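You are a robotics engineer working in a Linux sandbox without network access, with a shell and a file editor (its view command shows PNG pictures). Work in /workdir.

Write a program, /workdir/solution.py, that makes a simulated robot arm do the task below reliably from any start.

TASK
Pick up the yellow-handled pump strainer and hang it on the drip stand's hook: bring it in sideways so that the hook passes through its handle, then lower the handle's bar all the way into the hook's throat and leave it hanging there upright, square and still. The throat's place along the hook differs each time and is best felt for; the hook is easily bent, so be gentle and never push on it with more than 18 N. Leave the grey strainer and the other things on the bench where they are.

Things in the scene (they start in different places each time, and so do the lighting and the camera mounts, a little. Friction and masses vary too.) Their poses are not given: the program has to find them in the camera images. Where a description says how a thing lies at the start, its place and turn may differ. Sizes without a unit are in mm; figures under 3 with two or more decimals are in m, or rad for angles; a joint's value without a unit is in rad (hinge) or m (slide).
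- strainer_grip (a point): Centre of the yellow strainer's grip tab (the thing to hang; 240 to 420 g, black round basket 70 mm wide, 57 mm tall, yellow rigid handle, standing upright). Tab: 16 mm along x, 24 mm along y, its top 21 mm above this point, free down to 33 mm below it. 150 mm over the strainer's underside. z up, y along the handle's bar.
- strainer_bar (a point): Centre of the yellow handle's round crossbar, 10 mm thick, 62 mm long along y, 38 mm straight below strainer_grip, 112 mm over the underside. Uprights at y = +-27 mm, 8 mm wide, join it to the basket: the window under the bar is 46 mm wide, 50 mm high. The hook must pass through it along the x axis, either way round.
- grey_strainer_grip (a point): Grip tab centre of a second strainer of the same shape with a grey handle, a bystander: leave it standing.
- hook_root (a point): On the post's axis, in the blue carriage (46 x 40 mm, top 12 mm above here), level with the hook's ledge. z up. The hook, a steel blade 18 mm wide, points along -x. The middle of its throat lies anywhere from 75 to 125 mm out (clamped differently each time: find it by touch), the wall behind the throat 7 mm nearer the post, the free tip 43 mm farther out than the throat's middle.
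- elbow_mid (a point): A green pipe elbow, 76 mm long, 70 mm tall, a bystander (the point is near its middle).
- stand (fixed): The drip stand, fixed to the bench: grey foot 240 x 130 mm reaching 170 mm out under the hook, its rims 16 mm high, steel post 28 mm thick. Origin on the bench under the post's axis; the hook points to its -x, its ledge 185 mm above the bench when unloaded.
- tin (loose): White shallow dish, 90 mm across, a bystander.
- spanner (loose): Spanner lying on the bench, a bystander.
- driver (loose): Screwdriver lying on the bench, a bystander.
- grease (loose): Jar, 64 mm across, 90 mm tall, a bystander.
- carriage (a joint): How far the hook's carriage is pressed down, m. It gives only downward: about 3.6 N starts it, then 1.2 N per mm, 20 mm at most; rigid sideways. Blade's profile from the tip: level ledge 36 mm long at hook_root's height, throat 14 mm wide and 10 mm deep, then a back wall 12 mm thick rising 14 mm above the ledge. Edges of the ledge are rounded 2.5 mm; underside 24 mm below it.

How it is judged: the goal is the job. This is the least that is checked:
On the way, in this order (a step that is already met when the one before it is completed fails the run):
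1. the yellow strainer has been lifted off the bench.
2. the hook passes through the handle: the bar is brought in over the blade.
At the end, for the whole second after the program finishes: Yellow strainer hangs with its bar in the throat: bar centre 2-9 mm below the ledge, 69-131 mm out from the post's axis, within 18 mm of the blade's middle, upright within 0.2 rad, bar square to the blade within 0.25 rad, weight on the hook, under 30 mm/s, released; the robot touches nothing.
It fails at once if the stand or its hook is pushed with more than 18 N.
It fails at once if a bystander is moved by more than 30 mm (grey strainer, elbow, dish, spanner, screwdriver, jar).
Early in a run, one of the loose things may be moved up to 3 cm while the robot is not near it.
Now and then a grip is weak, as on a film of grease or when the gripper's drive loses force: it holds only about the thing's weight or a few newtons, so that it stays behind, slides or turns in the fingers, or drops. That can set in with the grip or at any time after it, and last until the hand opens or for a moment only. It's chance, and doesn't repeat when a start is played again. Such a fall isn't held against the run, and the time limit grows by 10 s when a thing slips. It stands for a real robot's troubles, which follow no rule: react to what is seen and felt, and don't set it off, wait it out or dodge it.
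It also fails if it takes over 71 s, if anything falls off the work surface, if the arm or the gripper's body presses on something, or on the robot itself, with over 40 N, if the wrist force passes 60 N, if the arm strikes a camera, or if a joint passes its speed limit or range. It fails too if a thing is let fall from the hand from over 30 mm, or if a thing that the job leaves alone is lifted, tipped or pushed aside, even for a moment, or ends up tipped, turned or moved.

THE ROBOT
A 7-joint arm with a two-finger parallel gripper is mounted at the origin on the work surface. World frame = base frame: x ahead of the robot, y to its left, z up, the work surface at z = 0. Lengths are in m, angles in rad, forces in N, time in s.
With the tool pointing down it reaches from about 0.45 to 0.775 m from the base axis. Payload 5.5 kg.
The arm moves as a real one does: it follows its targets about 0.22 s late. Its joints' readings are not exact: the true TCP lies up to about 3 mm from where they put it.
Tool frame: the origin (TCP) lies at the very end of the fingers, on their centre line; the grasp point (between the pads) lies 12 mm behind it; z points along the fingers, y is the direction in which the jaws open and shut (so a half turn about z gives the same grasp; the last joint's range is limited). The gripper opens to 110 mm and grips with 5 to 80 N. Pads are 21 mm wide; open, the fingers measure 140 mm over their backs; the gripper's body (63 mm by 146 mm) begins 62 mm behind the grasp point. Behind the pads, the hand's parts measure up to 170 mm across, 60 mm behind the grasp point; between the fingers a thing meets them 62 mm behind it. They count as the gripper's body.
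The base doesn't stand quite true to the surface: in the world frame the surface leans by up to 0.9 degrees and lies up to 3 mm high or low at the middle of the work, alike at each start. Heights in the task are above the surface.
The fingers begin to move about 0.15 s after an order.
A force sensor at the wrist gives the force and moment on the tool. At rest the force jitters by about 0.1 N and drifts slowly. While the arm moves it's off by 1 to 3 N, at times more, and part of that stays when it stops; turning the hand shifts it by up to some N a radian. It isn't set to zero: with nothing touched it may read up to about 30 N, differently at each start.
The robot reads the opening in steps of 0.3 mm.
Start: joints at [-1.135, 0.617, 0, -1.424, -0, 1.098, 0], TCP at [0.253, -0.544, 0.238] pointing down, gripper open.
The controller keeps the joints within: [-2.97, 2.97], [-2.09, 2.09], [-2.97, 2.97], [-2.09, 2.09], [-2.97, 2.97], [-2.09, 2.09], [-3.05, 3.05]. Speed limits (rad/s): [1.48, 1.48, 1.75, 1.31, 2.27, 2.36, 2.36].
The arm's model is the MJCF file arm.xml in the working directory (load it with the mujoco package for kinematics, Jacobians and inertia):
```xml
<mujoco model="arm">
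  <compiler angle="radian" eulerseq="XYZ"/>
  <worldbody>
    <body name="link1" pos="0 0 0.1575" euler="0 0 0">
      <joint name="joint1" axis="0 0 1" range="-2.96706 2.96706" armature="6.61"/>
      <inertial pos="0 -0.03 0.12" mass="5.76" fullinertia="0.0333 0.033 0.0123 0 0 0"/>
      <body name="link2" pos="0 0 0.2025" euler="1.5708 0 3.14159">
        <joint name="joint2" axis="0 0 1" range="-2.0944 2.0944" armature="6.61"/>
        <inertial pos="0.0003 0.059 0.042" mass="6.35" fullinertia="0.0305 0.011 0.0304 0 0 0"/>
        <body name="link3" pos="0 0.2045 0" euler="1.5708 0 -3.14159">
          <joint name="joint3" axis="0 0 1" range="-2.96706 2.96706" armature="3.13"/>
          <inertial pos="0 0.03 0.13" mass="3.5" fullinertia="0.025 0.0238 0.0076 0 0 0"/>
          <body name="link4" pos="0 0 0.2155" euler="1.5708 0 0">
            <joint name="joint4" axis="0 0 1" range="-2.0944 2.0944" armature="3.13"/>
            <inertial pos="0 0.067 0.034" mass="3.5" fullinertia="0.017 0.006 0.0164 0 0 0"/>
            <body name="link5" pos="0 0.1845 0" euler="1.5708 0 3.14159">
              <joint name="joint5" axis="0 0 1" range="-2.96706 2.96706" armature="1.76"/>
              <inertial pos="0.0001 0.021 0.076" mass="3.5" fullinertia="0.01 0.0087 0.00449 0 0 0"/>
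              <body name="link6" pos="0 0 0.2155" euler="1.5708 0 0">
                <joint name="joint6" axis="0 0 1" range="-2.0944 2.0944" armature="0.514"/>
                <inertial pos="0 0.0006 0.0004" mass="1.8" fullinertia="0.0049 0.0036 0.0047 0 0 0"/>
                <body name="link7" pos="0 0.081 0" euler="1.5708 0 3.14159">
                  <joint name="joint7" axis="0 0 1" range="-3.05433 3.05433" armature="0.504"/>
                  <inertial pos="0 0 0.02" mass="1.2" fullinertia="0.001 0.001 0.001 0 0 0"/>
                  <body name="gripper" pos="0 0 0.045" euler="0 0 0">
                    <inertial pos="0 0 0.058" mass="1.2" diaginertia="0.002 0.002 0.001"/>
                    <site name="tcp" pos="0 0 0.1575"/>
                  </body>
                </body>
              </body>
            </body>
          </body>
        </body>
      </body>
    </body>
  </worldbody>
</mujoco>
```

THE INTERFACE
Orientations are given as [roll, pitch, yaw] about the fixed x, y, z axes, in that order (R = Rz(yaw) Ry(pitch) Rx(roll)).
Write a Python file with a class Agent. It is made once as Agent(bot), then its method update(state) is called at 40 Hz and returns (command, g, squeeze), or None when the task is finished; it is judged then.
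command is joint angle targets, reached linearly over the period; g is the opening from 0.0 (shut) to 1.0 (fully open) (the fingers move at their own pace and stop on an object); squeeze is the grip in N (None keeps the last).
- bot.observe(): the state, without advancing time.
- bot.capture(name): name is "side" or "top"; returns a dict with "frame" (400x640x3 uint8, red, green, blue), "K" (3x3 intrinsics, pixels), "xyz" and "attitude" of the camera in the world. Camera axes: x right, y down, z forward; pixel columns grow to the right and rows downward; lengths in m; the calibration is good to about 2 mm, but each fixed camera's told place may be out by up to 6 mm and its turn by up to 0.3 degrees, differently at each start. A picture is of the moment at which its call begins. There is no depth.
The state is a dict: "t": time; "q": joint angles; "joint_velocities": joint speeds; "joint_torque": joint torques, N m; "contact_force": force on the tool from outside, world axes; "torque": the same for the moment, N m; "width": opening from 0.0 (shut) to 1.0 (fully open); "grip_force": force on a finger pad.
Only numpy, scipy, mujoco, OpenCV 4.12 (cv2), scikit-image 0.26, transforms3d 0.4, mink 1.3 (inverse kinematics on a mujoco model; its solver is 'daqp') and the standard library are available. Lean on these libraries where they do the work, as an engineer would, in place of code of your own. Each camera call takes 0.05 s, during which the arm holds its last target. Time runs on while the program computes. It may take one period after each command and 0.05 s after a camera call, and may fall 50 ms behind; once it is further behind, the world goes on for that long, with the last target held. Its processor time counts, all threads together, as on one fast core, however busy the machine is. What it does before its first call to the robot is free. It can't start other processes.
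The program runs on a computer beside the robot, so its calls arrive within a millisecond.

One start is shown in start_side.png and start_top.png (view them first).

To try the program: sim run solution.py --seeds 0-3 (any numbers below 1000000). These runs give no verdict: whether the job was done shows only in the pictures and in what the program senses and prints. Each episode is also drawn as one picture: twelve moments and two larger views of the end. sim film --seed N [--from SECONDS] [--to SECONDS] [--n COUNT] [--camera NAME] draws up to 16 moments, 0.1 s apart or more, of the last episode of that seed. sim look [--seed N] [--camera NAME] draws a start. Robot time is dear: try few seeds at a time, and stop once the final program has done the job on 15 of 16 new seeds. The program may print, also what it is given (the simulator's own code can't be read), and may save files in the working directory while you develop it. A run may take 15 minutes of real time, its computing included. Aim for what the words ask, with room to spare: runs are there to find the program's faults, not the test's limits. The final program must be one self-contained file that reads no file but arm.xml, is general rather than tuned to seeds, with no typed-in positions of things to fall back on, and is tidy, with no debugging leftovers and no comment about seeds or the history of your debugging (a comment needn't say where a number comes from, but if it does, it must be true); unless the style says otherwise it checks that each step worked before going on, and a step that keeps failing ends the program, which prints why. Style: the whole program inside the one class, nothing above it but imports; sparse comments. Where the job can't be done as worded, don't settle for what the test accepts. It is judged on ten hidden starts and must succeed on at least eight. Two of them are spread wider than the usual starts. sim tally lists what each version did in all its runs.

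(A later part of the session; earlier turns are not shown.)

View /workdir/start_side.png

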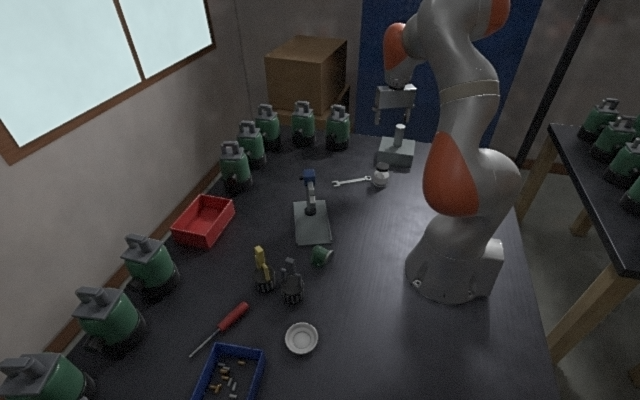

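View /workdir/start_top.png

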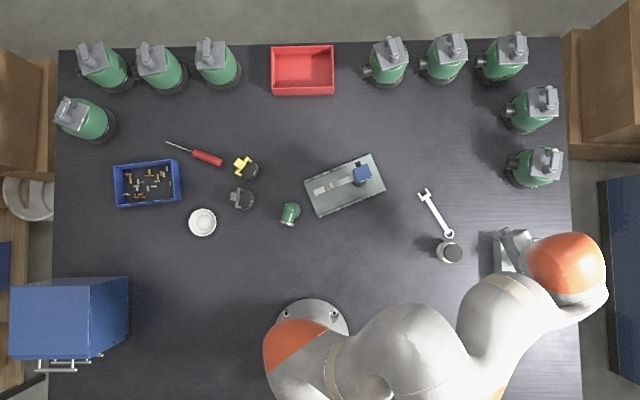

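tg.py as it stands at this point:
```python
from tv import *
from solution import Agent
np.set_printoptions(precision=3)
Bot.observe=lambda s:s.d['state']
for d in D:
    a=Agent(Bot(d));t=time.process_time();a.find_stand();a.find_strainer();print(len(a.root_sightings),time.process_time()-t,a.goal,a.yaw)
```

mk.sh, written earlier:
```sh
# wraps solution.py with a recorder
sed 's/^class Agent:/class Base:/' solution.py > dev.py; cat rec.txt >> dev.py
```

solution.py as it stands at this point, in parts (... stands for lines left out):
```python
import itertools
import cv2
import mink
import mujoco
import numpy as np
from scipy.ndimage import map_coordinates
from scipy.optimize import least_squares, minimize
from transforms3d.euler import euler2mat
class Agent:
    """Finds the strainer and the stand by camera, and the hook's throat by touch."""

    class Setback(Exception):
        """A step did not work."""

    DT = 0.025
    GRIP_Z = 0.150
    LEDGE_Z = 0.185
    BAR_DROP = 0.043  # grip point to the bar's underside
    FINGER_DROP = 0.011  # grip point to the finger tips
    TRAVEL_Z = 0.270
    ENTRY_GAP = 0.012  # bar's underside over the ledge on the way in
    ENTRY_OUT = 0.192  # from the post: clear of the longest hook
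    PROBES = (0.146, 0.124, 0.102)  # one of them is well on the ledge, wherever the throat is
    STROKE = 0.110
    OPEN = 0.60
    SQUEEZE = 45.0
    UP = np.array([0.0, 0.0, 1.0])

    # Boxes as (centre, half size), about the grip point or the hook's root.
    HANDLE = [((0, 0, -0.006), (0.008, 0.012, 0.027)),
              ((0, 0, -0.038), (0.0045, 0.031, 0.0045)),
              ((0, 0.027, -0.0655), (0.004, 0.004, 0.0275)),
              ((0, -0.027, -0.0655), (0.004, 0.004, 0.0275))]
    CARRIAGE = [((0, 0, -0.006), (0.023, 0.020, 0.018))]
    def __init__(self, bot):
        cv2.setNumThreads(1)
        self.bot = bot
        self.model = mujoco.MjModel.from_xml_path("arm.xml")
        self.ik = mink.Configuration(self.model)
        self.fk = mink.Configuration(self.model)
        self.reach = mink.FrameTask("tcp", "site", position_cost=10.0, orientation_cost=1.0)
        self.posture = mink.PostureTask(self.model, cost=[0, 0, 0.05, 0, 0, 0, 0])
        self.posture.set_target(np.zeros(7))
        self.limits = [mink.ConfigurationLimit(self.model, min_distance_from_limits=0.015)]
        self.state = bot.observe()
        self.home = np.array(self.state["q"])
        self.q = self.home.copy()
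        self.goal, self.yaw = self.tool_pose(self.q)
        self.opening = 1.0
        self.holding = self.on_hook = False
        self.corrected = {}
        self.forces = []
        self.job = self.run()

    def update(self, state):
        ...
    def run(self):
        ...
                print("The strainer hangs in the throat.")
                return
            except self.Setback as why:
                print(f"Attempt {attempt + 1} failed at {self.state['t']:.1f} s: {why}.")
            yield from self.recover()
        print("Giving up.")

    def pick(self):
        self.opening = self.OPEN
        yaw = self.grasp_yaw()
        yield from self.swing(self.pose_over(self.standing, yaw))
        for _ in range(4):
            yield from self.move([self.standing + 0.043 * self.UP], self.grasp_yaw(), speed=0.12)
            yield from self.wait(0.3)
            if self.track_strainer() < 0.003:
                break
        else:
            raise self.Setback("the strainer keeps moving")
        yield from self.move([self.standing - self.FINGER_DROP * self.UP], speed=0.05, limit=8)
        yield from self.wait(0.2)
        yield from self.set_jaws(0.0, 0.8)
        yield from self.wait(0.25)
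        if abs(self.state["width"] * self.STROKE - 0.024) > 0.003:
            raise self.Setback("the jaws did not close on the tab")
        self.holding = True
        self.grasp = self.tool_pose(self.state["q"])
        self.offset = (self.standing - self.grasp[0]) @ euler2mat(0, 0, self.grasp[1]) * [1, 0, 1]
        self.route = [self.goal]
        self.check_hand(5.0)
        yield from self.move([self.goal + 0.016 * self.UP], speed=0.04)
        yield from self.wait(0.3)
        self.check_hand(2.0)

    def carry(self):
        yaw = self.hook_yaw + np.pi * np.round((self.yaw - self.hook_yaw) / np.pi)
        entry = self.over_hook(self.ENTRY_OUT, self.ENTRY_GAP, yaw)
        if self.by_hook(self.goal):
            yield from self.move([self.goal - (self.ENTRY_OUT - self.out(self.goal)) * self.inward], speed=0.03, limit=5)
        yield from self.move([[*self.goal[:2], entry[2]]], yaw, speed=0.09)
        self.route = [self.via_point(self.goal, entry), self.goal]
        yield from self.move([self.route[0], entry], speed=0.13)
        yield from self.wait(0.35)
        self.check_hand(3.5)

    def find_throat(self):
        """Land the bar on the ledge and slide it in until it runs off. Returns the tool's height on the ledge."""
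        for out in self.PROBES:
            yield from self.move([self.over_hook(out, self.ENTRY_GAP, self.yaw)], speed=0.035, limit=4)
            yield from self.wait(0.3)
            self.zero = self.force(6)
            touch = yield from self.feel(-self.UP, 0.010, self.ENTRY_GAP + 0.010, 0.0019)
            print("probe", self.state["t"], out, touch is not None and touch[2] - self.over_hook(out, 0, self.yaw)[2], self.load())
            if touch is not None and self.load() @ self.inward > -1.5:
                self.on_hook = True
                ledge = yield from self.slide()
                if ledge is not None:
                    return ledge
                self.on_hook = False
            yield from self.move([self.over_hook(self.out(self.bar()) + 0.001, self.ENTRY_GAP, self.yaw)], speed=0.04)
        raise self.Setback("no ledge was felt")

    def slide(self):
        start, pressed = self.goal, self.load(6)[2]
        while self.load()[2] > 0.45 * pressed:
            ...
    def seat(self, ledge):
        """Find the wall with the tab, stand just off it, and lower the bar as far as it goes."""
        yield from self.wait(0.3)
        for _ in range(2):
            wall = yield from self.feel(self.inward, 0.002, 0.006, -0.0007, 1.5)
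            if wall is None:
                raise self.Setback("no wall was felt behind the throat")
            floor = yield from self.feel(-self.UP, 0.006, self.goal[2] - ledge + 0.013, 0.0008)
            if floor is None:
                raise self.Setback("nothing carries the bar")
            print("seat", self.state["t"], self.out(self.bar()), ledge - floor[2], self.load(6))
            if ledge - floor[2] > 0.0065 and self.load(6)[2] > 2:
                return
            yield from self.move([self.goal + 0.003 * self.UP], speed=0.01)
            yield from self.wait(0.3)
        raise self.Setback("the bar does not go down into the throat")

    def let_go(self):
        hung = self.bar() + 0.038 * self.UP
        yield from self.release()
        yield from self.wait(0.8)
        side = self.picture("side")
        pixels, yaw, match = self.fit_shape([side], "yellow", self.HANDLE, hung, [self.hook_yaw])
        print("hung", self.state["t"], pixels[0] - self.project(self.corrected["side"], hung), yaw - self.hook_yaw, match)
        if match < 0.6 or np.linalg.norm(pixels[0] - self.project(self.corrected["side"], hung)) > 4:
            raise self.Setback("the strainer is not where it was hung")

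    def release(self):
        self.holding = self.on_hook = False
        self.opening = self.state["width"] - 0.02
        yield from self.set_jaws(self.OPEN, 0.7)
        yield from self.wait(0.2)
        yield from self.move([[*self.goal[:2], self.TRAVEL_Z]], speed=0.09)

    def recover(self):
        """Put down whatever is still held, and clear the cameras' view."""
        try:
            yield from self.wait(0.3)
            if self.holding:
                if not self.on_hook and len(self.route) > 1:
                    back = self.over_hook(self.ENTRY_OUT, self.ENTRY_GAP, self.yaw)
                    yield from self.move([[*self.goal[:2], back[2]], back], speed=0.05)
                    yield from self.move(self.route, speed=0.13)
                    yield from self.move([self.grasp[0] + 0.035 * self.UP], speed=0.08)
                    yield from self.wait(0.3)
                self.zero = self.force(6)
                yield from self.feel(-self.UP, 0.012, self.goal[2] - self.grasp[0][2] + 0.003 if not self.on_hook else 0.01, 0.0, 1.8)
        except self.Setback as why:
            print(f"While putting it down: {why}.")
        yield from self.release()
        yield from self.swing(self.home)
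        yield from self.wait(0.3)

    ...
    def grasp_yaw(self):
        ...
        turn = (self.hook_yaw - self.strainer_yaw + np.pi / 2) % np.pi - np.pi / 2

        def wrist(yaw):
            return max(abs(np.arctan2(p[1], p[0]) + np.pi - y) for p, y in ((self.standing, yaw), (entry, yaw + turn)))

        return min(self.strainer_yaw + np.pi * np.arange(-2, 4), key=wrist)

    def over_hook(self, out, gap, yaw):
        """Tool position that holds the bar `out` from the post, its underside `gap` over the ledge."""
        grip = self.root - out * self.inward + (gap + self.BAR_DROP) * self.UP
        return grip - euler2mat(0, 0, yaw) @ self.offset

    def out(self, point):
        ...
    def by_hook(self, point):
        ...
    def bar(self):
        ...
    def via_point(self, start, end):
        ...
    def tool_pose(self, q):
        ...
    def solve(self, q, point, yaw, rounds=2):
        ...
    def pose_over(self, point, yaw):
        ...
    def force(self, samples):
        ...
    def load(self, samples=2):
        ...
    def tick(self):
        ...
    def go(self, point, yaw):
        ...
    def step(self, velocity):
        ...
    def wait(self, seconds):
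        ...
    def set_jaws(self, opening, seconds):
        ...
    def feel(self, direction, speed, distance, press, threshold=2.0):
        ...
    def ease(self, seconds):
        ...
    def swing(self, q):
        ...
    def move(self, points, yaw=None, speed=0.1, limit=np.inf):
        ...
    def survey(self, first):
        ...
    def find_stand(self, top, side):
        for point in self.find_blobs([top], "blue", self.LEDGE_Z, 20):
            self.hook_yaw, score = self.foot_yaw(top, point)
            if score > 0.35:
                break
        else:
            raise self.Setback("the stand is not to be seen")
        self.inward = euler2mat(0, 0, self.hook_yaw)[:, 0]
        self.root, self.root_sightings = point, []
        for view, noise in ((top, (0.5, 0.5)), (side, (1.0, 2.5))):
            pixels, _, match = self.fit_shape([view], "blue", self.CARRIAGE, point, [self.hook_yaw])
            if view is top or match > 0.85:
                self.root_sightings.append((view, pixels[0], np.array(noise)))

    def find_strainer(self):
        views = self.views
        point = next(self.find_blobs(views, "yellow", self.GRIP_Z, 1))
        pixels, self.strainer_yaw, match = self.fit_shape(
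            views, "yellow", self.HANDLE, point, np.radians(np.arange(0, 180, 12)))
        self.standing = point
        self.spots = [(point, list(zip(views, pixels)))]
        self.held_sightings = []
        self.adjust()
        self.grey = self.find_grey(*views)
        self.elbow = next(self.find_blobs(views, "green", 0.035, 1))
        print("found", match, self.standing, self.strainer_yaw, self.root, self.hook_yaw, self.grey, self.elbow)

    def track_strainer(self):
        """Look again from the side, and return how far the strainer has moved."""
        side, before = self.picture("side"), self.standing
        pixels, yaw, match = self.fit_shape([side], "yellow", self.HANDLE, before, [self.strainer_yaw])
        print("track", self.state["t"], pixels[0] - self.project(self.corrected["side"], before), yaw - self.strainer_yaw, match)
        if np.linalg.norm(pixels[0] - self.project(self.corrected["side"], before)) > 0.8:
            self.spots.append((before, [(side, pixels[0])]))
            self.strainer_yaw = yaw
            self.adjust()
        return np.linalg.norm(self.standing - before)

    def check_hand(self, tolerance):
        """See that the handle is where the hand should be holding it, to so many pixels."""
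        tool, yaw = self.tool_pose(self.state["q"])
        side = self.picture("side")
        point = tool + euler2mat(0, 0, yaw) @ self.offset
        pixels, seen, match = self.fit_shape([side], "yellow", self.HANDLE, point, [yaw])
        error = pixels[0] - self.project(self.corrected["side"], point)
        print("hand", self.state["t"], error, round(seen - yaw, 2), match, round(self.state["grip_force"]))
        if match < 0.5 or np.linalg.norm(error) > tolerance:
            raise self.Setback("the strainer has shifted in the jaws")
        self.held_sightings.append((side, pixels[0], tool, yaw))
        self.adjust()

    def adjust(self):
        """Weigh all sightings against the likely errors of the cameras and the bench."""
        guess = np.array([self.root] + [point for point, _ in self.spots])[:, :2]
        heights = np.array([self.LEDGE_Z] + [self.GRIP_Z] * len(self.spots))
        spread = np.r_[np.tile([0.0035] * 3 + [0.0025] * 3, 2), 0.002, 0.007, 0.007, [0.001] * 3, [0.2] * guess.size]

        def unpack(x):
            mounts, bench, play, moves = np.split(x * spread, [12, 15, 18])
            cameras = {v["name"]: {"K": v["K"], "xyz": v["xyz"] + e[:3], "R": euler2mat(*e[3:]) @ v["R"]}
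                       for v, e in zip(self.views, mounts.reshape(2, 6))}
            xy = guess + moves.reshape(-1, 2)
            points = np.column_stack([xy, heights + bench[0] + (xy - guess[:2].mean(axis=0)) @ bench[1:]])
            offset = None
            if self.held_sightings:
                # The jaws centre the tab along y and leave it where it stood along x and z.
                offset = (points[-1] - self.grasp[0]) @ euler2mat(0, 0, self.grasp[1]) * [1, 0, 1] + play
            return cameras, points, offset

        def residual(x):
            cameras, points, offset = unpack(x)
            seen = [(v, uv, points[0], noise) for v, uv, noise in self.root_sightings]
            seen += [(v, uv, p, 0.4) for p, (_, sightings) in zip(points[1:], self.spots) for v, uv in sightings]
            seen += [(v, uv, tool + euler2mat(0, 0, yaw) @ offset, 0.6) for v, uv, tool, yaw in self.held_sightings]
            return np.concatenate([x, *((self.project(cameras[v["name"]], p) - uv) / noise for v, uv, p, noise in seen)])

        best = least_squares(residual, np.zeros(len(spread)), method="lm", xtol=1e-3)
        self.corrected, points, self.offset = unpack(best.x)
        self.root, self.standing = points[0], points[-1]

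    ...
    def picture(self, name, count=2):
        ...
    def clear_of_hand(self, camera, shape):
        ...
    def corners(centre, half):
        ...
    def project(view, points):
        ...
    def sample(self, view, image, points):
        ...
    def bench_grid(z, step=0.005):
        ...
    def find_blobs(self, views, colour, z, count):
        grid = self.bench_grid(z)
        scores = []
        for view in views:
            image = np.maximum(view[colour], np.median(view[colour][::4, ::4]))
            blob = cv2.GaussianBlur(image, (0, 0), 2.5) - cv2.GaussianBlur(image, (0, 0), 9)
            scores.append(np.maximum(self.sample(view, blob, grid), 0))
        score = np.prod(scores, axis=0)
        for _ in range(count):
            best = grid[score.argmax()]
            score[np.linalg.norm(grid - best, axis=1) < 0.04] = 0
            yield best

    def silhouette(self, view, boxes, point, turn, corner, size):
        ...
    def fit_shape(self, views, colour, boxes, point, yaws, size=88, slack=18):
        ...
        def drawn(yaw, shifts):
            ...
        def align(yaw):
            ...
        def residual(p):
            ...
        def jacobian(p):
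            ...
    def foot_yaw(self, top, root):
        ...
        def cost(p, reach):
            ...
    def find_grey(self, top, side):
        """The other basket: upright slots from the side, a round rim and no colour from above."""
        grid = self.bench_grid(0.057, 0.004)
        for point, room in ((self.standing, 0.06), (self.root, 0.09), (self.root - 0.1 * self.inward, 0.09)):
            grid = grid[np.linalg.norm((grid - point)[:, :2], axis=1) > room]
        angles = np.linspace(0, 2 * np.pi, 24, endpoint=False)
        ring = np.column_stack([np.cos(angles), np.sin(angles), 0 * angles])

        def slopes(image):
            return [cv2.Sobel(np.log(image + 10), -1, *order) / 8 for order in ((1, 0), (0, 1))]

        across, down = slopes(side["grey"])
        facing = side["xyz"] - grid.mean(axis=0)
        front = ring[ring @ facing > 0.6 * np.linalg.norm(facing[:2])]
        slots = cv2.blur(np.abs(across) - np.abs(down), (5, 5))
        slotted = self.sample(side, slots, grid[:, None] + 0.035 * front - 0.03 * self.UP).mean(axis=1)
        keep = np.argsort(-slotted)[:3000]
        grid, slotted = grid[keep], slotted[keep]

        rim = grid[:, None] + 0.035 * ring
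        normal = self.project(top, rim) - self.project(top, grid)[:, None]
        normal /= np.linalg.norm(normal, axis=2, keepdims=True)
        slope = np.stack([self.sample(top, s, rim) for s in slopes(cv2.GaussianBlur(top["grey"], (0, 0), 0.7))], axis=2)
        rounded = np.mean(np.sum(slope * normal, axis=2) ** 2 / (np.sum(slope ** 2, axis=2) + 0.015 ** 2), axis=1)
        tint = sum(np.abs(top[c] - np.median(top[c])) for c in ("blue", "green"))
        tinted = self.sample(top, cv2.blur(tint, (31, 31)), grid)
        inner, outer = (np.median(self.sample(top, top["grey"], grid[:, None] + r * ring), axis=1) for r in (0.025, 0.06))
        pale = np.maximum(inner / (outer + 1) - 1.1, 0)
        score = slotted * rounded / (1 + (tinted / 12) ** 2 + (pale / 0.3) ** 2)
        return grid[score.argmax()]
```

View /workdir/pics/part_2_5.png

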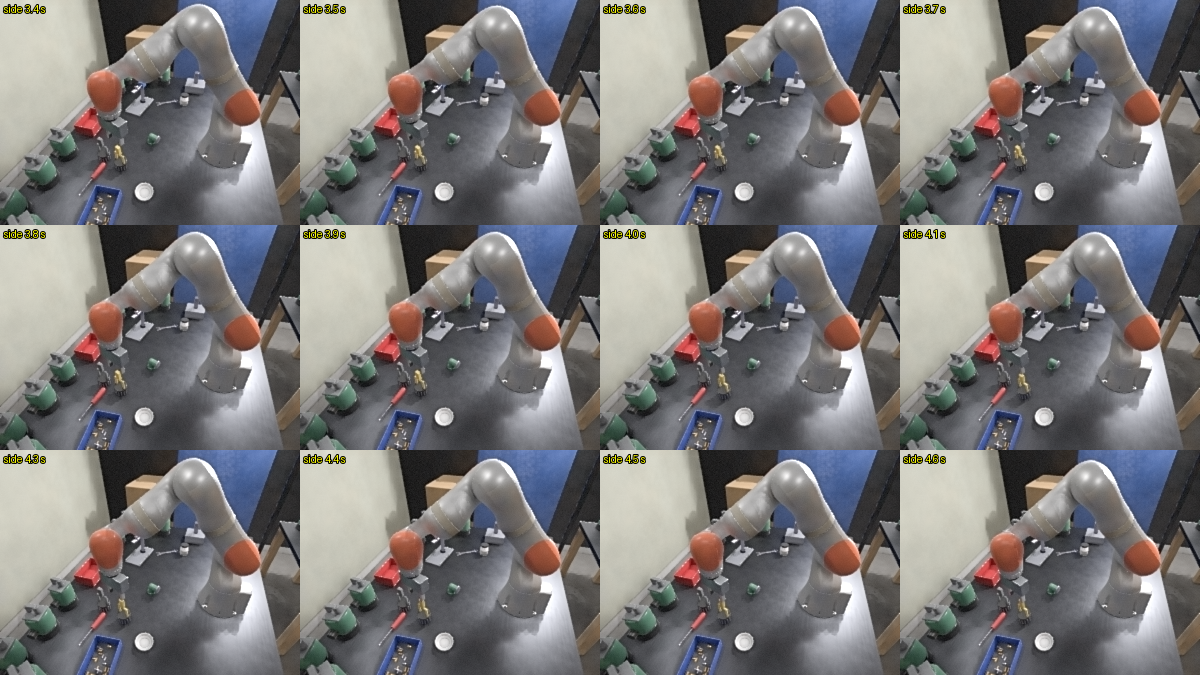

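```bash
cd /workdir; python - <<'E'
s=open('solution.py').read()
def between(a,b,new):
    global s
    i=s.index(a);j=s.index(b,i) if b else len(s);s=s[:i]+new+s[j:]
between("    def pick(self):","    def find_throat",'''    def pick(self):
        yield from self.swing(self.pose_over(self.standing, self.grasp_yaw()))
        for _ in range(6):
            if (yield from self.reach_down()):
                break
            yield from self.move([[*self.goal[:2], max(self.goal[2], self.standing[2] + 0.04)],
                                  [*self.standing[:2], self.TRAVEL_Z]], self.grasp_yaw(), speed=0.13)
        else:
            raise self.Setback("the strainer keeps moving")
        self.zero = self.force(6)
        yield from self.set_jaws(0.0, 1.0)
        yield from self.wait(0.25)
        if abs(self.state["width"] * self.STROKE - 0.024) > 0.003:
            raise self.Setback("the jaws did not close on the tab")
        self.holding = True
        self.grasp = self.tool_pose(self.state["q"])
        self.offset = (self.standing - self.grasp[0]) @ euler2mat(0, 0, self.grasp[1]) * [1, 0, 1]
        self.route = []
        yield from self.move([self.goal + 0.016 * self.UP], speed=0.04)
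        yield from self.wait(0.35)
        print("weight", self.load(4), self.state["grip_force"])
        if self.load(4)[2] > -1.3:
            raise self.Setback("the strainer stayed behind")

    def reach_down(self):
        """Bring the open jaws round the tab. Returns False as soon as the strainer is seen to have moved."""
        yield from self.wait(0.15)
        side = self.picture("side")
        if self.track_strainer(side) > 0.003:
            return False
        self.opening = self.free_opening = self.room_to_open()
        for height, speed in ((0.035, 0.13), (-self.FINGER_DROP, 0.05)):
            yield from self.move([self.standing + height * self.UP], speed=speed, limit=8)
            yield from self.wait(0.2)
            if self.basket_shift(side, self.picture("side", 1)) > 1.5:
                return False
        yield from self.wait(0.15)
        return True

    def carry(self):
        yaw = self.hook_yaw + np.pi * np.round((self.yaw - self.hook_yaw) / np.pi)
        if self.by_hook(self.goal):
            yield from self.move([self.goal - (self.ENTRY_OUT - self.out(self.goal)) * self.inward], speed=0.03, limit=5)
        height = self.over_hook(self.ENTRY_OUT, self.ENTRY_GAP, yaw)[2]
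        yield from self.move([[*self.goal[:2], height]], yaw, speed=0.09)
        yield from self.check_hand(3.5)
        entry = self.over_hook(self.ENTRY_OUT, self.ENTRY_GAP, yaw)
        self.route = [self.via_point(self.goal, entry), self.goal]
        yield from self.move([self.route[0], entry], speed=0.13)
        yield from self.check_hand(2.2)

''')
between("    def track_strainer","        pixels, yaw, match",'''    def track_strainer(self, side):
        """Update the strainer's place from a side view, and return how far it has moved."""
        before = self.standing
''')
between("    def check_hand","    def adjust",'''    def basket_shift(self, before, now):
        """Pixels by which the basket, which the hand does not hide, has moved between two side views."""
        centre = tuple(self.project(self.corrected["side"], self.standing - 0.12 * self.UP))
        old, new = (cv2.getRectSubPix(view["grey"] - cv2.GaussianBlur(view["grey"], (0, 0), 3), (size, size), centre)
                    for view, size in ((before, 28), (now, 56)))
        match = cv2.matchTemplate(new, old, cv2.TM_CCOEFF_NORMED)
        _, best, _, at = cv2.minMaxLoc(match)
        print("basket", self.state["t"], np.subtract(at, 14), round(best, 2))
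        return np.linalg.norm(np.subtract(at, 14))

    def check_hand(self, sag):
        """See that the handle is where the hand should be holding it, and no more than `sag` pixels lower."""
        yield from self.wait(0.3)
        tool, yaw = self.tool_pose(self.state["q"])
        side = self.picture("side")
        point = tool + euler2mat(0, 0, yaw) @ self.offset
        pixels, seen, match = self.fit_shape([side], "yellow", self.HANDLE, point, [yaw])
        error = pixels[0] - self.project(self.corrected["side"], point)
        print("hand", self.state["t"], error, round(seen - yaw, 2), match, round(self.state["grip_force"]))
        if match < 0.5 or error[1] > sag or np.linalg.norm(error) > 5:
            raise self.Setback("the strainer has shifted in the jaws")
        self.held_sightings.append((side, pixels[0], tool, yaw))
        self.adjust()

''')
s=s.replace('''    def over_hook(self''','''    def room_to_open(self):
        """As wide as the grey strainer's tab allows."""
        beside, ahead, _ = np.abs((self.grey - self.standing) @ euler2mat(0, 0, self.yaw))
        return 1.0 if beside > 0.045 else float(np.clip(2 * (ahead - 0.047) / self.STROKE, 0.5, 1.0))

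    def over_hook(self''')
s=s.replace("    OPEN = 0.60\n","").replace("self.set_jaws(self.OPEN, 0.7)","self.set_jaws(0.5, 0.6)").replace("self.opening = self.free_opening =","self.opening =")
s=s.replace("        yield from self.swing(self.pose_over(self.standing, self.grasp_yaw()))\n","        self.opening = 1.0\n        yield from self.swing(self.pose_over(self.standing, self.grasp_yaw()))\n")
s=s.replace("ENTRY_GAP = 0.012","ENTRY_GAP = 0.015").replace("-0.0007, 1.5","-0.0005, 1.5").replace("self.ENTRY_GAP + 0.010","self.ENTRY_GAP + 0.009")
s=s.replace("len(self.route) > 1","self.route").replace("self.feel(-self.UP, 0.012,","self.feel(-self.UP, 0.008,")
s=s.replace("(self.root - 0.1 * self.inward, 0.09)):","(self.root - 0.1 * self.inward, 0.09),\n                            (self.goal, 0.25)):")
s=s.replace("        return grid[score.argmax()]\n","        print('ratio',score.max()/score[np.linalg.norm(grid-grid[score.argmax()],axis=1)>.05].max(), grid[np.argmax(score*(np.linalg.norm(grid-grid[score.argmax()],axis=1)>.05))])\n        return grid[score.argmax()]\n")
open('solution.py','w').write(s)
E
OMP_NUM_THREADS=1 python tg.py | grep -v "^[12] " | paste - - | cut -c1-200;  sh mk.sh; sim run dev.py --seeds 3,5,8-13 | tee out.txt | grep -v "drawn\|data/"
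```

```text
seed 3: ran (24.64 s, 0.19 s of it while the program computed)
  peaks (forces smoothed over 0.04 s; joint_speed as a share of its limit): {'wrist_N': 4.74, 'joint_speed': 0.68}
  printed:
    ratio 2.5374918825054733 [ 0.44  -0.338  0.057]
    found 0.92728066 [0.4944 0.1917 0.1496] 0.40038646637623254 [ 0.3983 -0.244   0.1851] -1.509017572399042 [0.388 0.242 0.057] [0.405 0.055 0.035]
    track 2.8417 [-5.1643 -3.3462] -0.03764702509700313 0.9326137
    track 3.3667 [-0.1251 -0.2451] 0.0057533265620192675 0.9349047
    basket 4.3167 [0 0] 0.99
    basket 5.4667 [0 0] 0.93
    weight [-0.1771 -0.2229 -3.8416] 44.994860887527466
    hand 9.2167 [-0.5296  0.8172] 0.01 0.94034034 45
    hand 11.9417 [-0.118  -0.5404] -0.06 0.93331873 45
    probe 15.6167 0.146 0.0018054757866147186 [-0.478   0.0409  5.0656]
    drop 17.3667 [ 0.0007 -0.0114  0.    ]
    seat 21.0167 0.13334098667752142 0.008186665684713434 [-0.5783  0.1377  4.2233]
    hung 23.2417 [-0.2229 -0.8527] -0.11375712363921053 0.9438213
    The strainer hangs in the throat.
seed 5: ran (33.71 s, 0.13 s of it while the program computed)
  peaks (forces smoothed over 0.04 s; joint_speed as a share of its limit): {'wrist_N': 3.85, 'joint_speed': 0.68}
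  printed:
    ratio 4.0566799908442785 [0.384 0.374 0.057]
    found 0.9488642 [0.5168 0.2697 0.1494] 1.2168509167445645 [ 0.6003 -0.3468  0.1852] -1.7496747153023968 [0.632 0.238 0.057] [0.405 0.035 0.035]
    track 2.9583 [ 0.2046 -0.0842] -0.01465406124918589 0.9683782
    basket 3.9083 [0 0] 0.99
    basket 5.0583 [7 6] 0.84
    track 6.2583 [6.8319 5.2837] 0.009807329415749466 0.9663548
    track 6.7833 [ 0.1329 -0.0345] -0.01426439344356778 0.9697842
    basket 7.7333 [0 0] 0.99
    basket 8.8833 [0 0] 0.97
    weight [ 0.2778  0.0809 -2.5987] 44.92876410484314
    hand 12.2333 [0.1505 1.0531] 0.01 0.93088645 45
    hand 16.1833 [-0.4118  0.6838] 0.03 0.8744019 45
    probe 20.1583 0.146 -0.0009639296705989953 [0.6974 3.3516 4.6812]
    probe 23.5583 0.124 0.001546048864980415 [-0.9155  0.2247  4.9471]
    drop 26.5083 [-0.0037 -0.0206  0.    ]
    seat 30.1083 0.10183531618970851 0.00802562825632444 [-1.3005 -0.2262  4.2771]
    hung 32.3083 [-0.4386 -1.5433] -0.09182834130831163 0.9142609
    The strainer hangs in the throat.
seed 8: ran (31.89 s, 0.19 s of it while the program computed)
  peaks (forces smoothed over 0.04 s; joint_speed as a share of its limit): {'wrist_N': 3.61, 'joint_speed': 0.68}
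  printed:
    ratio 3.0946021128098877 [ 0.592 -0.434  0.057]
    found 0.92933506 [0.4404 0.2048 0.1502] 1.200156515765071 [ 0.5406 -0.2825  0.185 ] -1.3461877487622882 [0.616 0.154 0.057] [0.365 0.05  0.035]
    track 2.9417 [-5.5026 -0.601 ] -0.01580463715389091 0.9633287
    track 3.4667 [-0.1121 -0.029 ] 0.012790532167510804 0.96282345
    basket 4.4167 [0 0] 1.0
    basket 5.5667 [0 0] 0.9
    weight [-0.0912  0.2278 -1.9908] 44.908554553985596
    hand 8.9167 [0.2085 0.4858] -0.04 0.9532671 45
    hand 11.6667 [-0.1041 -0.5331] 0.1 0.9278334 45
    probe 16.0667 0.146 False [-0.0593  0.0095  0.2049]
    probe 19.5667 0.124 0.0023227976607258227 [-0.562   0.5042  4.9887]
    drop 24.7167 [ 0.0086 -0.0377  0.    ]
    seat 28.2667 0.08406770847778844 0.0075843413089593525 [-0.4835 -0.0312  4.2036]
    hung 30.4917 [-0.0823  0.0095] 0.030879344970790257 0.923842
    The strainer hangs in the throat.
seed 9: ran (27.95 s, 0.25 s of it while the program computed)
  peaks (forces smoothed over 0.04 s; joint_speed as a share of its limit): {'wrist_N': 4.75, 'joint_speed': 0.68}
  printed:
    ratio 2.0840314957063772 [0.468 0.526 0.057]
    found 0.95117134 [0.5115 0.2675 0.1485] 1.6183688107090035 [ 0.4635 -0.3017  0.1849] -1.3537210631419567 [0.536 0.158 0.057] [0.355 0.06  0.035]
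    track 3.075 [-6.7356  0.48  ] -0.0016863311420660665 0.95385116
    track 3.6 [-0.1743  0.0699] 0.008787411291007796 0.9542017
    basket 4.55 [0 0] 1.0
    basket 5.7 [0 0] 0.89
    weight [-0.1347  0.0645 -3.5783] 44.90271270275116
    hand 9.05 [-0.9485  1.0305] -0.02 0.91465914 45
    hand 13.05 [-1.8823 -0.3304] -0.0 0.93011504 45
    probe 17.1 0.146 -0.0019232624933984699 [-0.6785  0.3702  5.0213]
    drop 20.8 [ 0.0058 -0.0265  0.    ]
    seat 24.3 0.11774276296886213 0.0075946249237676955 [-0.7417  0.1256  3.9444]
    hung 26.55 [-1.1687  0.1827] -0.033802130920921325 0.94345
    The strainer hangs in the throat.
seed 10: ran (29.21 s, 0.18 s of it while the program computed)
  peaks (forces smoothed over 0.04 s; joint_speed as a share of its limit): {'wrist_N': 4.9, 'joint_speed': 0.68}
  printed:
    ratio 1.0413695314874498 [0.36  0.054 0.057]
    found 0.9421929 [0.5387 0.2823 0.1489] 1.046255561054332 [ 0.609  -0.3627  0.1852] -1.8608981968730156 [0.436 0.15  0.057] [0.375 0.055 0.035]
    track 3.0083 [0.0985 0.0767] -0.016512908648936397 0.96024185
    basket 3.9583 [ 1 -5] 0.47
    track 4.8083 [ 0.9709 -5.2288] 0.014214241968649288 0.96440953
    track 5.3333 [ 0.0279 -0.2659] 0.00045931508550389744 0.9615689
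    basket 6.2833 [0 0] 0.95
    basket 7.4333 [-1 -1] 0.77
    weight [ 0.2844  0.1217 -4.3408] 44.99689757823944
    hand 10.7583 [0.5419 1.4193] 0.03 0.8931183 45
    hand 14.7083 [-0.7114  0.6205] 0.06 0.9071536 45
    probe 18.5833 0.146 0.00025453564580615873 [-0.6826  0.2076  5.0196]
    drop 21.9333 [-0.007  -0.0233  0.    ]
    seat 25.5833 0.12037761863072031 0.007940793653838624 [-0.686  -0.0638  4.0539]
    hung 27.8083 [-0.4635 -1.9179] -0.08389395303403302 0.9290725
    The strainer hangs in the throat.
seed 11: ran (34.88 s, 0.23 s of it while the program computed)
  peaks (forces smoothed over 0.04 s; joint_speed as a share of its limit): {'wrist_N': 3.71, 'joint_speed': 0.69}
  printed:
    ratio 3.8876760188104744 [ 0.448 -0.386  0.057]
    found 0.9293381 [0.3631 0.3229 0.15  ] 0.510688491798067 [ 0.41   -0.2635  0.1852] -1.9494888339128564 [0.592 0.222 0.057] [0.34  0.05  0.035]
    track 3.4333 [-0.3134  9.4029] 0.01733993392723665 0.9269627
    track 3.9583 [-0.0558  2.224 ] 0.038701913011749856 0.90699106
    track 4.4833 [-0.0199  0.0165] -0.003948704757067989 0.8935705
    basket 5.4333 [0 0] 0.7
    basket 6.5833 [0 0] 0.44
    weight [-0.1051 -0.2364 -2.5326] 44.19964823166083
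    hand 9.9083 [-0.0719  1.0086] -0.04 0.91946316 44
    hand 13.8333 [-0.9908  0.0318] -0.02 0.9314199 44
    probe 18.2333 0.146 False [ 0.2809 -0.1341 -0.4265]
    probe 21.8583 0.124 0.0010710748847698182 [0.12   2.0483 4.7361]
    probe 25.1583 0.102 0.0020946860041690107 [-0.4265 -0.1666  4.7499]
    drop 27.8833 [-0.0071 -0.0179  0.    ]
    seat 31.2583 0.08190490224677036 0.008010755981013584 [-1.0712 -1.0255  4.3862]
    hung 33.4833 [-0.2675 -1.4598] -0.13751894618583838 0.9312338
    The strainer hangs in the throat.
seed 12: ran (30.53 s, 0.16 s of it while the program computed)
  peaks (forces smoothed over 0.04 s; joint_speed as a share of its limit): {'wrist_N': 4.72, 'joint_speed': 0.68}
  printed:
    ratio 7.459044420319893 [ 0.332 -0.002  0.057]
    found 0.899888 [0.5433 0.1576 0.1499] 2.6962405067538193 [ 0.5328 -0.2304  0.1851] -1.8378422985731362 [0.444 0.166 0.057] [0.345 0.05  0.035]
    track 2.6833 [2.5947 2.9521] -0.027602495725511655 0.9621634
    track 3.2083 [0.0993 0.0088] -0.0026130798797403543 0.96401125
    basket 4.1583 [0 0] 0.98
    basket 5.3083 [0 0] 0.98
    weight [ 0.1696 -0.2392 -3.4756] 44.454830288887024
    hand 9.1333 [-0.827   2.2585] 0.04 0.9125743 44
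    hand 11.2333 [-0.2825  0.6788] 0.04 0.8900737 44
    probe 15.6583 0.146 False [-0.0504  0.0499  0.1809]
    probe 19.4083 0.124 -0.00024575636542770174 [-0.2966  0.7964  5.4794]
    drop 23.2333 [-0.0074 -0.027   0.    ]
    seat 26.9083 0.09454013426366112 0.007944971072383344 [-0.5605 -0.0328  4.5237]
    hung 29.1333 [-0.3592 -1.7637] -0.08579408385061305 0.9263431
    The strainer hangs in the throat.
seed 13: ran (26.4 s, 0.17 s of it while the program computed)
  peaks (forces smoothed over 0.04 s; joint_speed as a share of its limit): {'wrist_N': 4.37, 'joint_speed': 0.68}
  printed:
    ratio 5.020985955249829 [0.468 0.514 0.057]
    found 0.90784675 [0.5483 0.2721 0.1499] 2.4066597310811337 [ 0.5721 -0.2114  0.1852] -1.7684587982648665 [0.44  0.282 0.057] [0.395 0.04  0.035]
    track 2.975 [ 6.3023 -6.499 ] 0.07496963421698144 0.96028143
    track 3.5 [ 0.1068 -0.0879] 0.0008023138093449234 0.96065193
    basket 4.45 [0 0] 0.99
    basket 5.6 [0 0] 0.98
    weight [ 0.0728  0.0492 -3.3416] 44.8111572889502
    hand 9.2 [-0.2339  1.9917] -0.02 0.91907 45
    hand 11.725 [0.0479 0.6314] -0.01 0.906792 45
    probe 15.625 0.146 -0.0002069384984089706 [-0.6569  0.4175  4.6966]
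    drop 19.475 [-0.0055 -0.0276  0.    ]
    seat 22.775 0.11709688900396625 0.007763816975339843 [-0.9896 -2.0602  4.1532]
    hung 25.0 [-0.2723 -1.4518] -0.09153566638769561 0.92746073
    The strainer hangs in the throat.
8 run
Traceback (most recent call last):
  File "/workdir/tg.py", line 6, in <module>
    a=Agent(Bot(d));t=time.process_time();a.find_stand();a.find_strainer();print(len(a.root_sightings),time.process_time()-t,a.goal,a.yaw)
                                          ~~~~~~~~~~~~^^
TypeError: Agent.find_stand() missing 2 required positional arguments: 'top' and 'side'
```

```bash
cd /workdir; python - <<'E'
s=open('solution.py').read()
def between(a,b,new):
    global s
    i=s.index(a);j=s.index(b,i) if b else len(s);s=s[:i]+new+s[j:]
s=s.replace("self.load(4)[2] > -1.3","self.load(4)[2] > -1.0")
between("    def find_strainer","    def track_strainer",'''    def find_strainer(self):
        views = [{**view, **self.corrected.get(view["name"], {})} for view in self.views]
        point, _ = max((next(self.find_blobs(views, "yellow", z, 1)) for z in (0.03, self.GRIP_Z, self.HUNG_Z)),
                       key=lambda found: found[1])
        pixels, self.strainer_yaw, match = self.fit_shape(
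            views, "yellow", self.HANDLE, point, np.radians(np.arange(0, 180, 12)))
        print("found", match, point, self.strainer_yaw)
        if point[2] < self.GRIP_Z or match < 0.6:
            raise self.Setback("no upright yellow strainer is to be seen")
        doubt = 0.0005
        if point[2] == self.HUNG_Z:
            self.strainer_yaw, doubt = self.hook_yaw, 0.004
        elif self.by_hook(point):
            point, doubt = point + 0.008 * self.UP, 0.004
        self.spots.append((point, doubt, list(zip(self.views, pixels))))
        self.held_sightings = []
        self.adjust()
        self.grey = self.find_grey(*self.views)
        self.elbow = next(self.find_blobs(views, "green", 0.035, 1))[0]
        print("  ", self.standing, self.root, self.hook_yaw, self.grey, self.elbow)

''')
s=s.replace("self.spots.append((before, [(side, pixels[0])]))","self.spots.append((*self.spots[-1][:2], [(side, pixels[0])]))")
between('        guess = np.array([self.root] +',"            offset = None",'''        guess = np.array([self.root_guess] + [point for point, _, _ in self.spots])
        doubts = [(0.2, 0.2, 0.0005)] + [(0.2, 0.2, doubt) for _, doubt, _ in self.spots]
        spread = np.r_[np.tile([0.0035] * 3 + [0.0025] * 3, 2), 0.002, 0.007, 0.007, [0.001] * 3, np.ravel(doubts)]

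        def unpack(x):
            mounts, bench, play, moves = np.split(x * spread, [12, 15, 18])
            cameras = {v["name"]: {"K": v["K"], "xyz": v["xyz"] + e[:3], "R": euler2mat(*e[3:]) @ v["R"]}
                       for v, e in zip(self.views, mounts.reshape(2, 6))}
            points = guess + moves.reshape(-1, 3)
            points[:, 2] += bench[0] + (points - guess[:2].mean(axis=0))[:, :2] @ bench[1:]
''')
s=s.replace("for p, (_, sightings) in","for p, (_, _, sightings) in")
s=s.replace("self.root, self.root_sightings = point, []","self.root = self.root_guess = point\n        self.root_sightings = []")
s=s.replace("for point in self.find_blobs([top]","for point, _ in self.find_blobs([top]")
s=s.replace("""            best = grid[score.argmax()]
            score[np.linalg.norm(grid - best, axis=1) < 0.04] = 0
            yield best
""","""            best = grid[score.argmax()]
            yield best, score.max()
            score[np.linalg.norm(grid - best, axis=1) < 0.04] = 0
""")
s=s.replace("    LEDGE_Z = 0.185\n","    LEDGE_Z = 0.185\n    HUNG_Z = 0.224  # grip point, between its heights on the ledge and in the throat\n")
s=s.replace("        self.corrected = {}\n","        self.corrected = {}\n        self.spots = []\n")
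open('solution.py','w').write(s)
E
sed -i 's/a.find_stand();a.find_strainer()/a.survey(True)/' tg.py; OMP_NUM_THREADS=1 python tg.py | grep -v "^[12] " | paste - - - | cut -c1-220
cat > inj.txt <<'E'

class Agent(Agent):
    fired=None
    def update(s, st):
        r=super().update(st)
        if r is None: return r
        if s.fired is None and s.holding and (COND): s.fired=st['t']; print('INJECT',s.fired,s.goal)
        if s.fired is not None and s.holding and st['t']<s.fired+DUR: return r[0],OPEN,SQ
        return r
E
inj(){ sh mk.sh; (cat dev.py; sed "s/COND/$1/;s/DUR/$2/;s/OPEN/$3/;s/SQ/$4/" inj.txt) > w.py; sim run w.py --seeds $5 | tee out.txt | grep -v "data/\|basket\|ratio\|track"; }; declare -f inj > inj.sh
inj "s.route and s.out(s.goal)<.30" 3 0.0 0.5 8,9
```

```text
found 0.9257776 [0.54 0.06 0.15] 1.1511791518184018	ratio 4.732568064913226 [ 0.588 -0.222  0.057]	   [0.539 0.06  0.151] [ 0.53  -0.3    0.185] -1.2134773560602057 [0.456 0.21  0.057] [0.355 0.06  0.035]
found 0.95841783 [0.635 0.295 0.15 ] 1.2238195066347073	ratio 3.061686592503834 [ 0.5   -0.37   0.057]	   [0.633 0.298 0.149] [ 0.453 -0.221  0.185] -1.9675575532416854 [0.468 0.278 0.057] [0.33  0.025 0.035]
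found 0.94053435 [0.575 0.135 0.15 ] 1.2402240720060713	ratio 4.623194675372414 [0.352 0.026 0.057]	   [0.574 0.136 0.15 ] [ 0.596 -0.146  0.185] -1.9214610950654145 [0.448 0.166 0.057] [0.37  0.035 0.035]
found 0.9257138 [0.495 0.19  0.15 ] 0.4001590312080284	ratio 2.5573068798608563 [ 0.44  -0.338  0.057]	   [0.494 0.192 0.15 ] [ 0.398 -0.244  0.185] -1.509232401875043 [0.388 0.242 0.057] [0.405 0.055 0.035]
found 0.9491177 [0.52  0.265 0.15 ] 1.2196906240520327	ratio 4.112179754154205 [0.384 0.374 0.057]	   [0.517 0.27  0.149] [ 0.6   -0.347  0.185] -1.749848883069225 [0.632 0.238 0.057] [0.405 0.035 0.035]
found 0.92170167 [0.585 0.265 0.15 ] 1.718789183975184	ratio 4.542459968015137 [ 0.396 -0.006  0.057]	   [0.584 0.266 0.149] [ 0.422 -0.344  0.185] -1.9049834127234817 [0.492 0.222 0.057] [ 0.41  -0.005  0.035]
found 0.91759664 [0.645 0.195 0.15 ] 1.9105099970833617	ratio 5.470968882379685 [ 0.528 -0.442  0.057]	   [0.641 0.195 0.15 ] [ 0.482 -0.338  0.185] -1.8004059284114384 [0.448 0.254 0.057] [0.375 0.005 0.035]
found 0.9394107 [0.46 0.23 0.15] 0.2736254755777234	ratio 4.1578331496720855 [0.716 0.062 0.057]	   [0.459 0.234 0.149] [ 0.514 -0.176  0.185] -1.6746464220890176 [0.632 0.174 0.057] [0.395 0.075 0.035]
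found 0.929044 [0.44  0.205 0.15 ] 1.2010847560658449	ratio 3.191243859742102 [ 0.592 -0.434  0.057]	   [0.441 0.205 0.15 ] [ 0.541 -0.283  0.185] -1.3456240449866688 [0.616 0.154 0.057] [0.365 0.05  0.035]
found 0.9512365 [0.515 0.265 0.15 ] 1.6189754440126638	ratio 2.0662383164459017 [0.472 0.53  0.057]	   [0.511 0.267 0.149] [ 0.464 -0.302  0.185] -1.3540635246670862 [0.552 0.162 0.057] [0.355 0.06  0.035]
found 0.9289969 [0.365 0.32  0.15 ] 0.5077297743453719	ratio 3.8905546913814604 [ 0.448 -0.386  0.057]	   [0.363 0.323 0.15 ] [ 0.41  -0.263  0.185] -1.9500906299119876 [0.592 0.222 0.057] [0.34  0.05  0.035]
found 0.9422885 [0.54 0.28 0.15] 1.0456278516445463	ratio 1.0191547308490447 [0.428 0.09  0.057]	   [0.539 0.282 0.149] [ 0.609 -0.363  0.185] -1.860719772468982 [0.36  0.054 0.057] [0.375 0.055 0.035]
found 0.90008706 [0.545 0.155 0.15 ] 2.6929384264032725	ratio 6.892667552583022 [ 0.332 -0.002  0.057]	   [0.543 0.158 0.15 ] [ 0.533 -0.23   0.185] -1.838554679954417 [0.444 0.166 0.057] [0.345 0.05  0.035]
found 0.9070377 [0.55 0.27 0.15] 2.4097935355563824	ratio 4.904105868853081 [0.468 0.514 0.057]	   [0.548 0.272 0.15 ] [ 0.572 -0.211  0.185] -1.767944011499485 [0.44  0.282 0.057] [0.395 0.04  0.035]
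found 0.9325856 [0.545 0.125 0.15 ] 1.8092337613498721	ratio 2.898322268419302 [ 0.716 -0.078  0.057]	   [0.543 0.123 0.151] [ 0.658 -0.204  0.185] -1.2867575107192792 [0.568 0.23  0.057] [ 0.355 -0.005  0.035]
found 0.94954437 [0.47 0.09 0.15] -0.007772926301709722	ratio 3.8884474730095016 [ 0.364 -0.018  0.057]	   [0.469 0.094 0.15 ] [ 0.484 -0.181  0.185] -1.9421050100392925 [0.58  0.258 0.057] [ 0.375 -0.02   0.035]
seed 8: ran (31.73 s, 0.11 s of it while the program computed)
  peaks (forces smoothed over 0.04 s; joint_speed as a share of its limit): {'wrist_N': 3.61, 'joint_speed': 0.68}
  printed:
    found 0.92933506 [0.44  0.205 0.15 ] 1.200156515765071
       [0.4404 0.2048 0.1502] [ 0.5406 -0.2825  0.185 ] -1.3461877487622882 [0.616 0.154 0.057] [0.365 0.05  0.035]
    weight [-0.041   0.0842 -2.0406] 44.921212792396545
    hand 8.8083 [0.1837 0.4406] -0.04 0.95258105 45
    INJECT 10.2833 [0.4837 0.0109 0.2323]
    hand 11.5583 [-0.0801 -0.6218] 0.09 0.9304748 5
    probe 15.9583 0.146 False [0.1964 0.0606 0.4339]
    probe 19.4333 0.124 0.0025691473295732514 [-0.8851  0.4411  5.108 ]
    drop 24.5583 [ 0.0086 -0.0375  0.    ]
    seat 28.1083 0.08430552382383792 0.007718630107073743 [-0.6354  0.0771  4.1836]
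    hung 30.3333 [-0.0428  0.1019] 0.022769205986347574 0.9273033
    The strainer hangs in the throat.
seed 9: ran (27.86 s, 0.16 s of it while the program computed)
  peaks (forces smoothed over 0.04 s; joint_speed as a share of its limit): {'wrist_N': 4.74, 'joint_speed': 0.68}
  printed:
    found 0.95117134 [0.515 0.265 0.15 ] 1.6183688107090035
       [0.5115 0.2675 0.1485] [ 0.4635 -0.3017  0.1849] -1.3537210631419567 [0.536 0.158 0.057] [0.355 0.06  0.035]
    weight [-0.079   0.1368 -3.5458] 44.90852773189545
    hand 8.9583 [-0.9128  1.0291] -0.01 0.9120297 45
    INJECT 11.4833 [ 0.4223 -0.0073  0.2324]
    hand 12.9583 [-1.9302 -0.297 ] -0.0 0.93163925 5
    probe 17.0083 0.146 -0.001926400282864782 [-0.7444  0.4793  4.9804]
    drop 20.7083 [ 0.0058 -0.0265  0.    ]
    seat 24.2083 0.117787255728285 0.007729161000945645 [-0.9229  0.2936  4.1781]
    hung 26.4583 [-1.1927  0.2325] -0.03256367370656532 0.9444396
    The strainer hangs in the throat.
seed 8 drawn, picture: /workdir/pics/film_44_8.png
seed 9 drawn, picture: /workdir/pics/film_44_9.png
2 run
```

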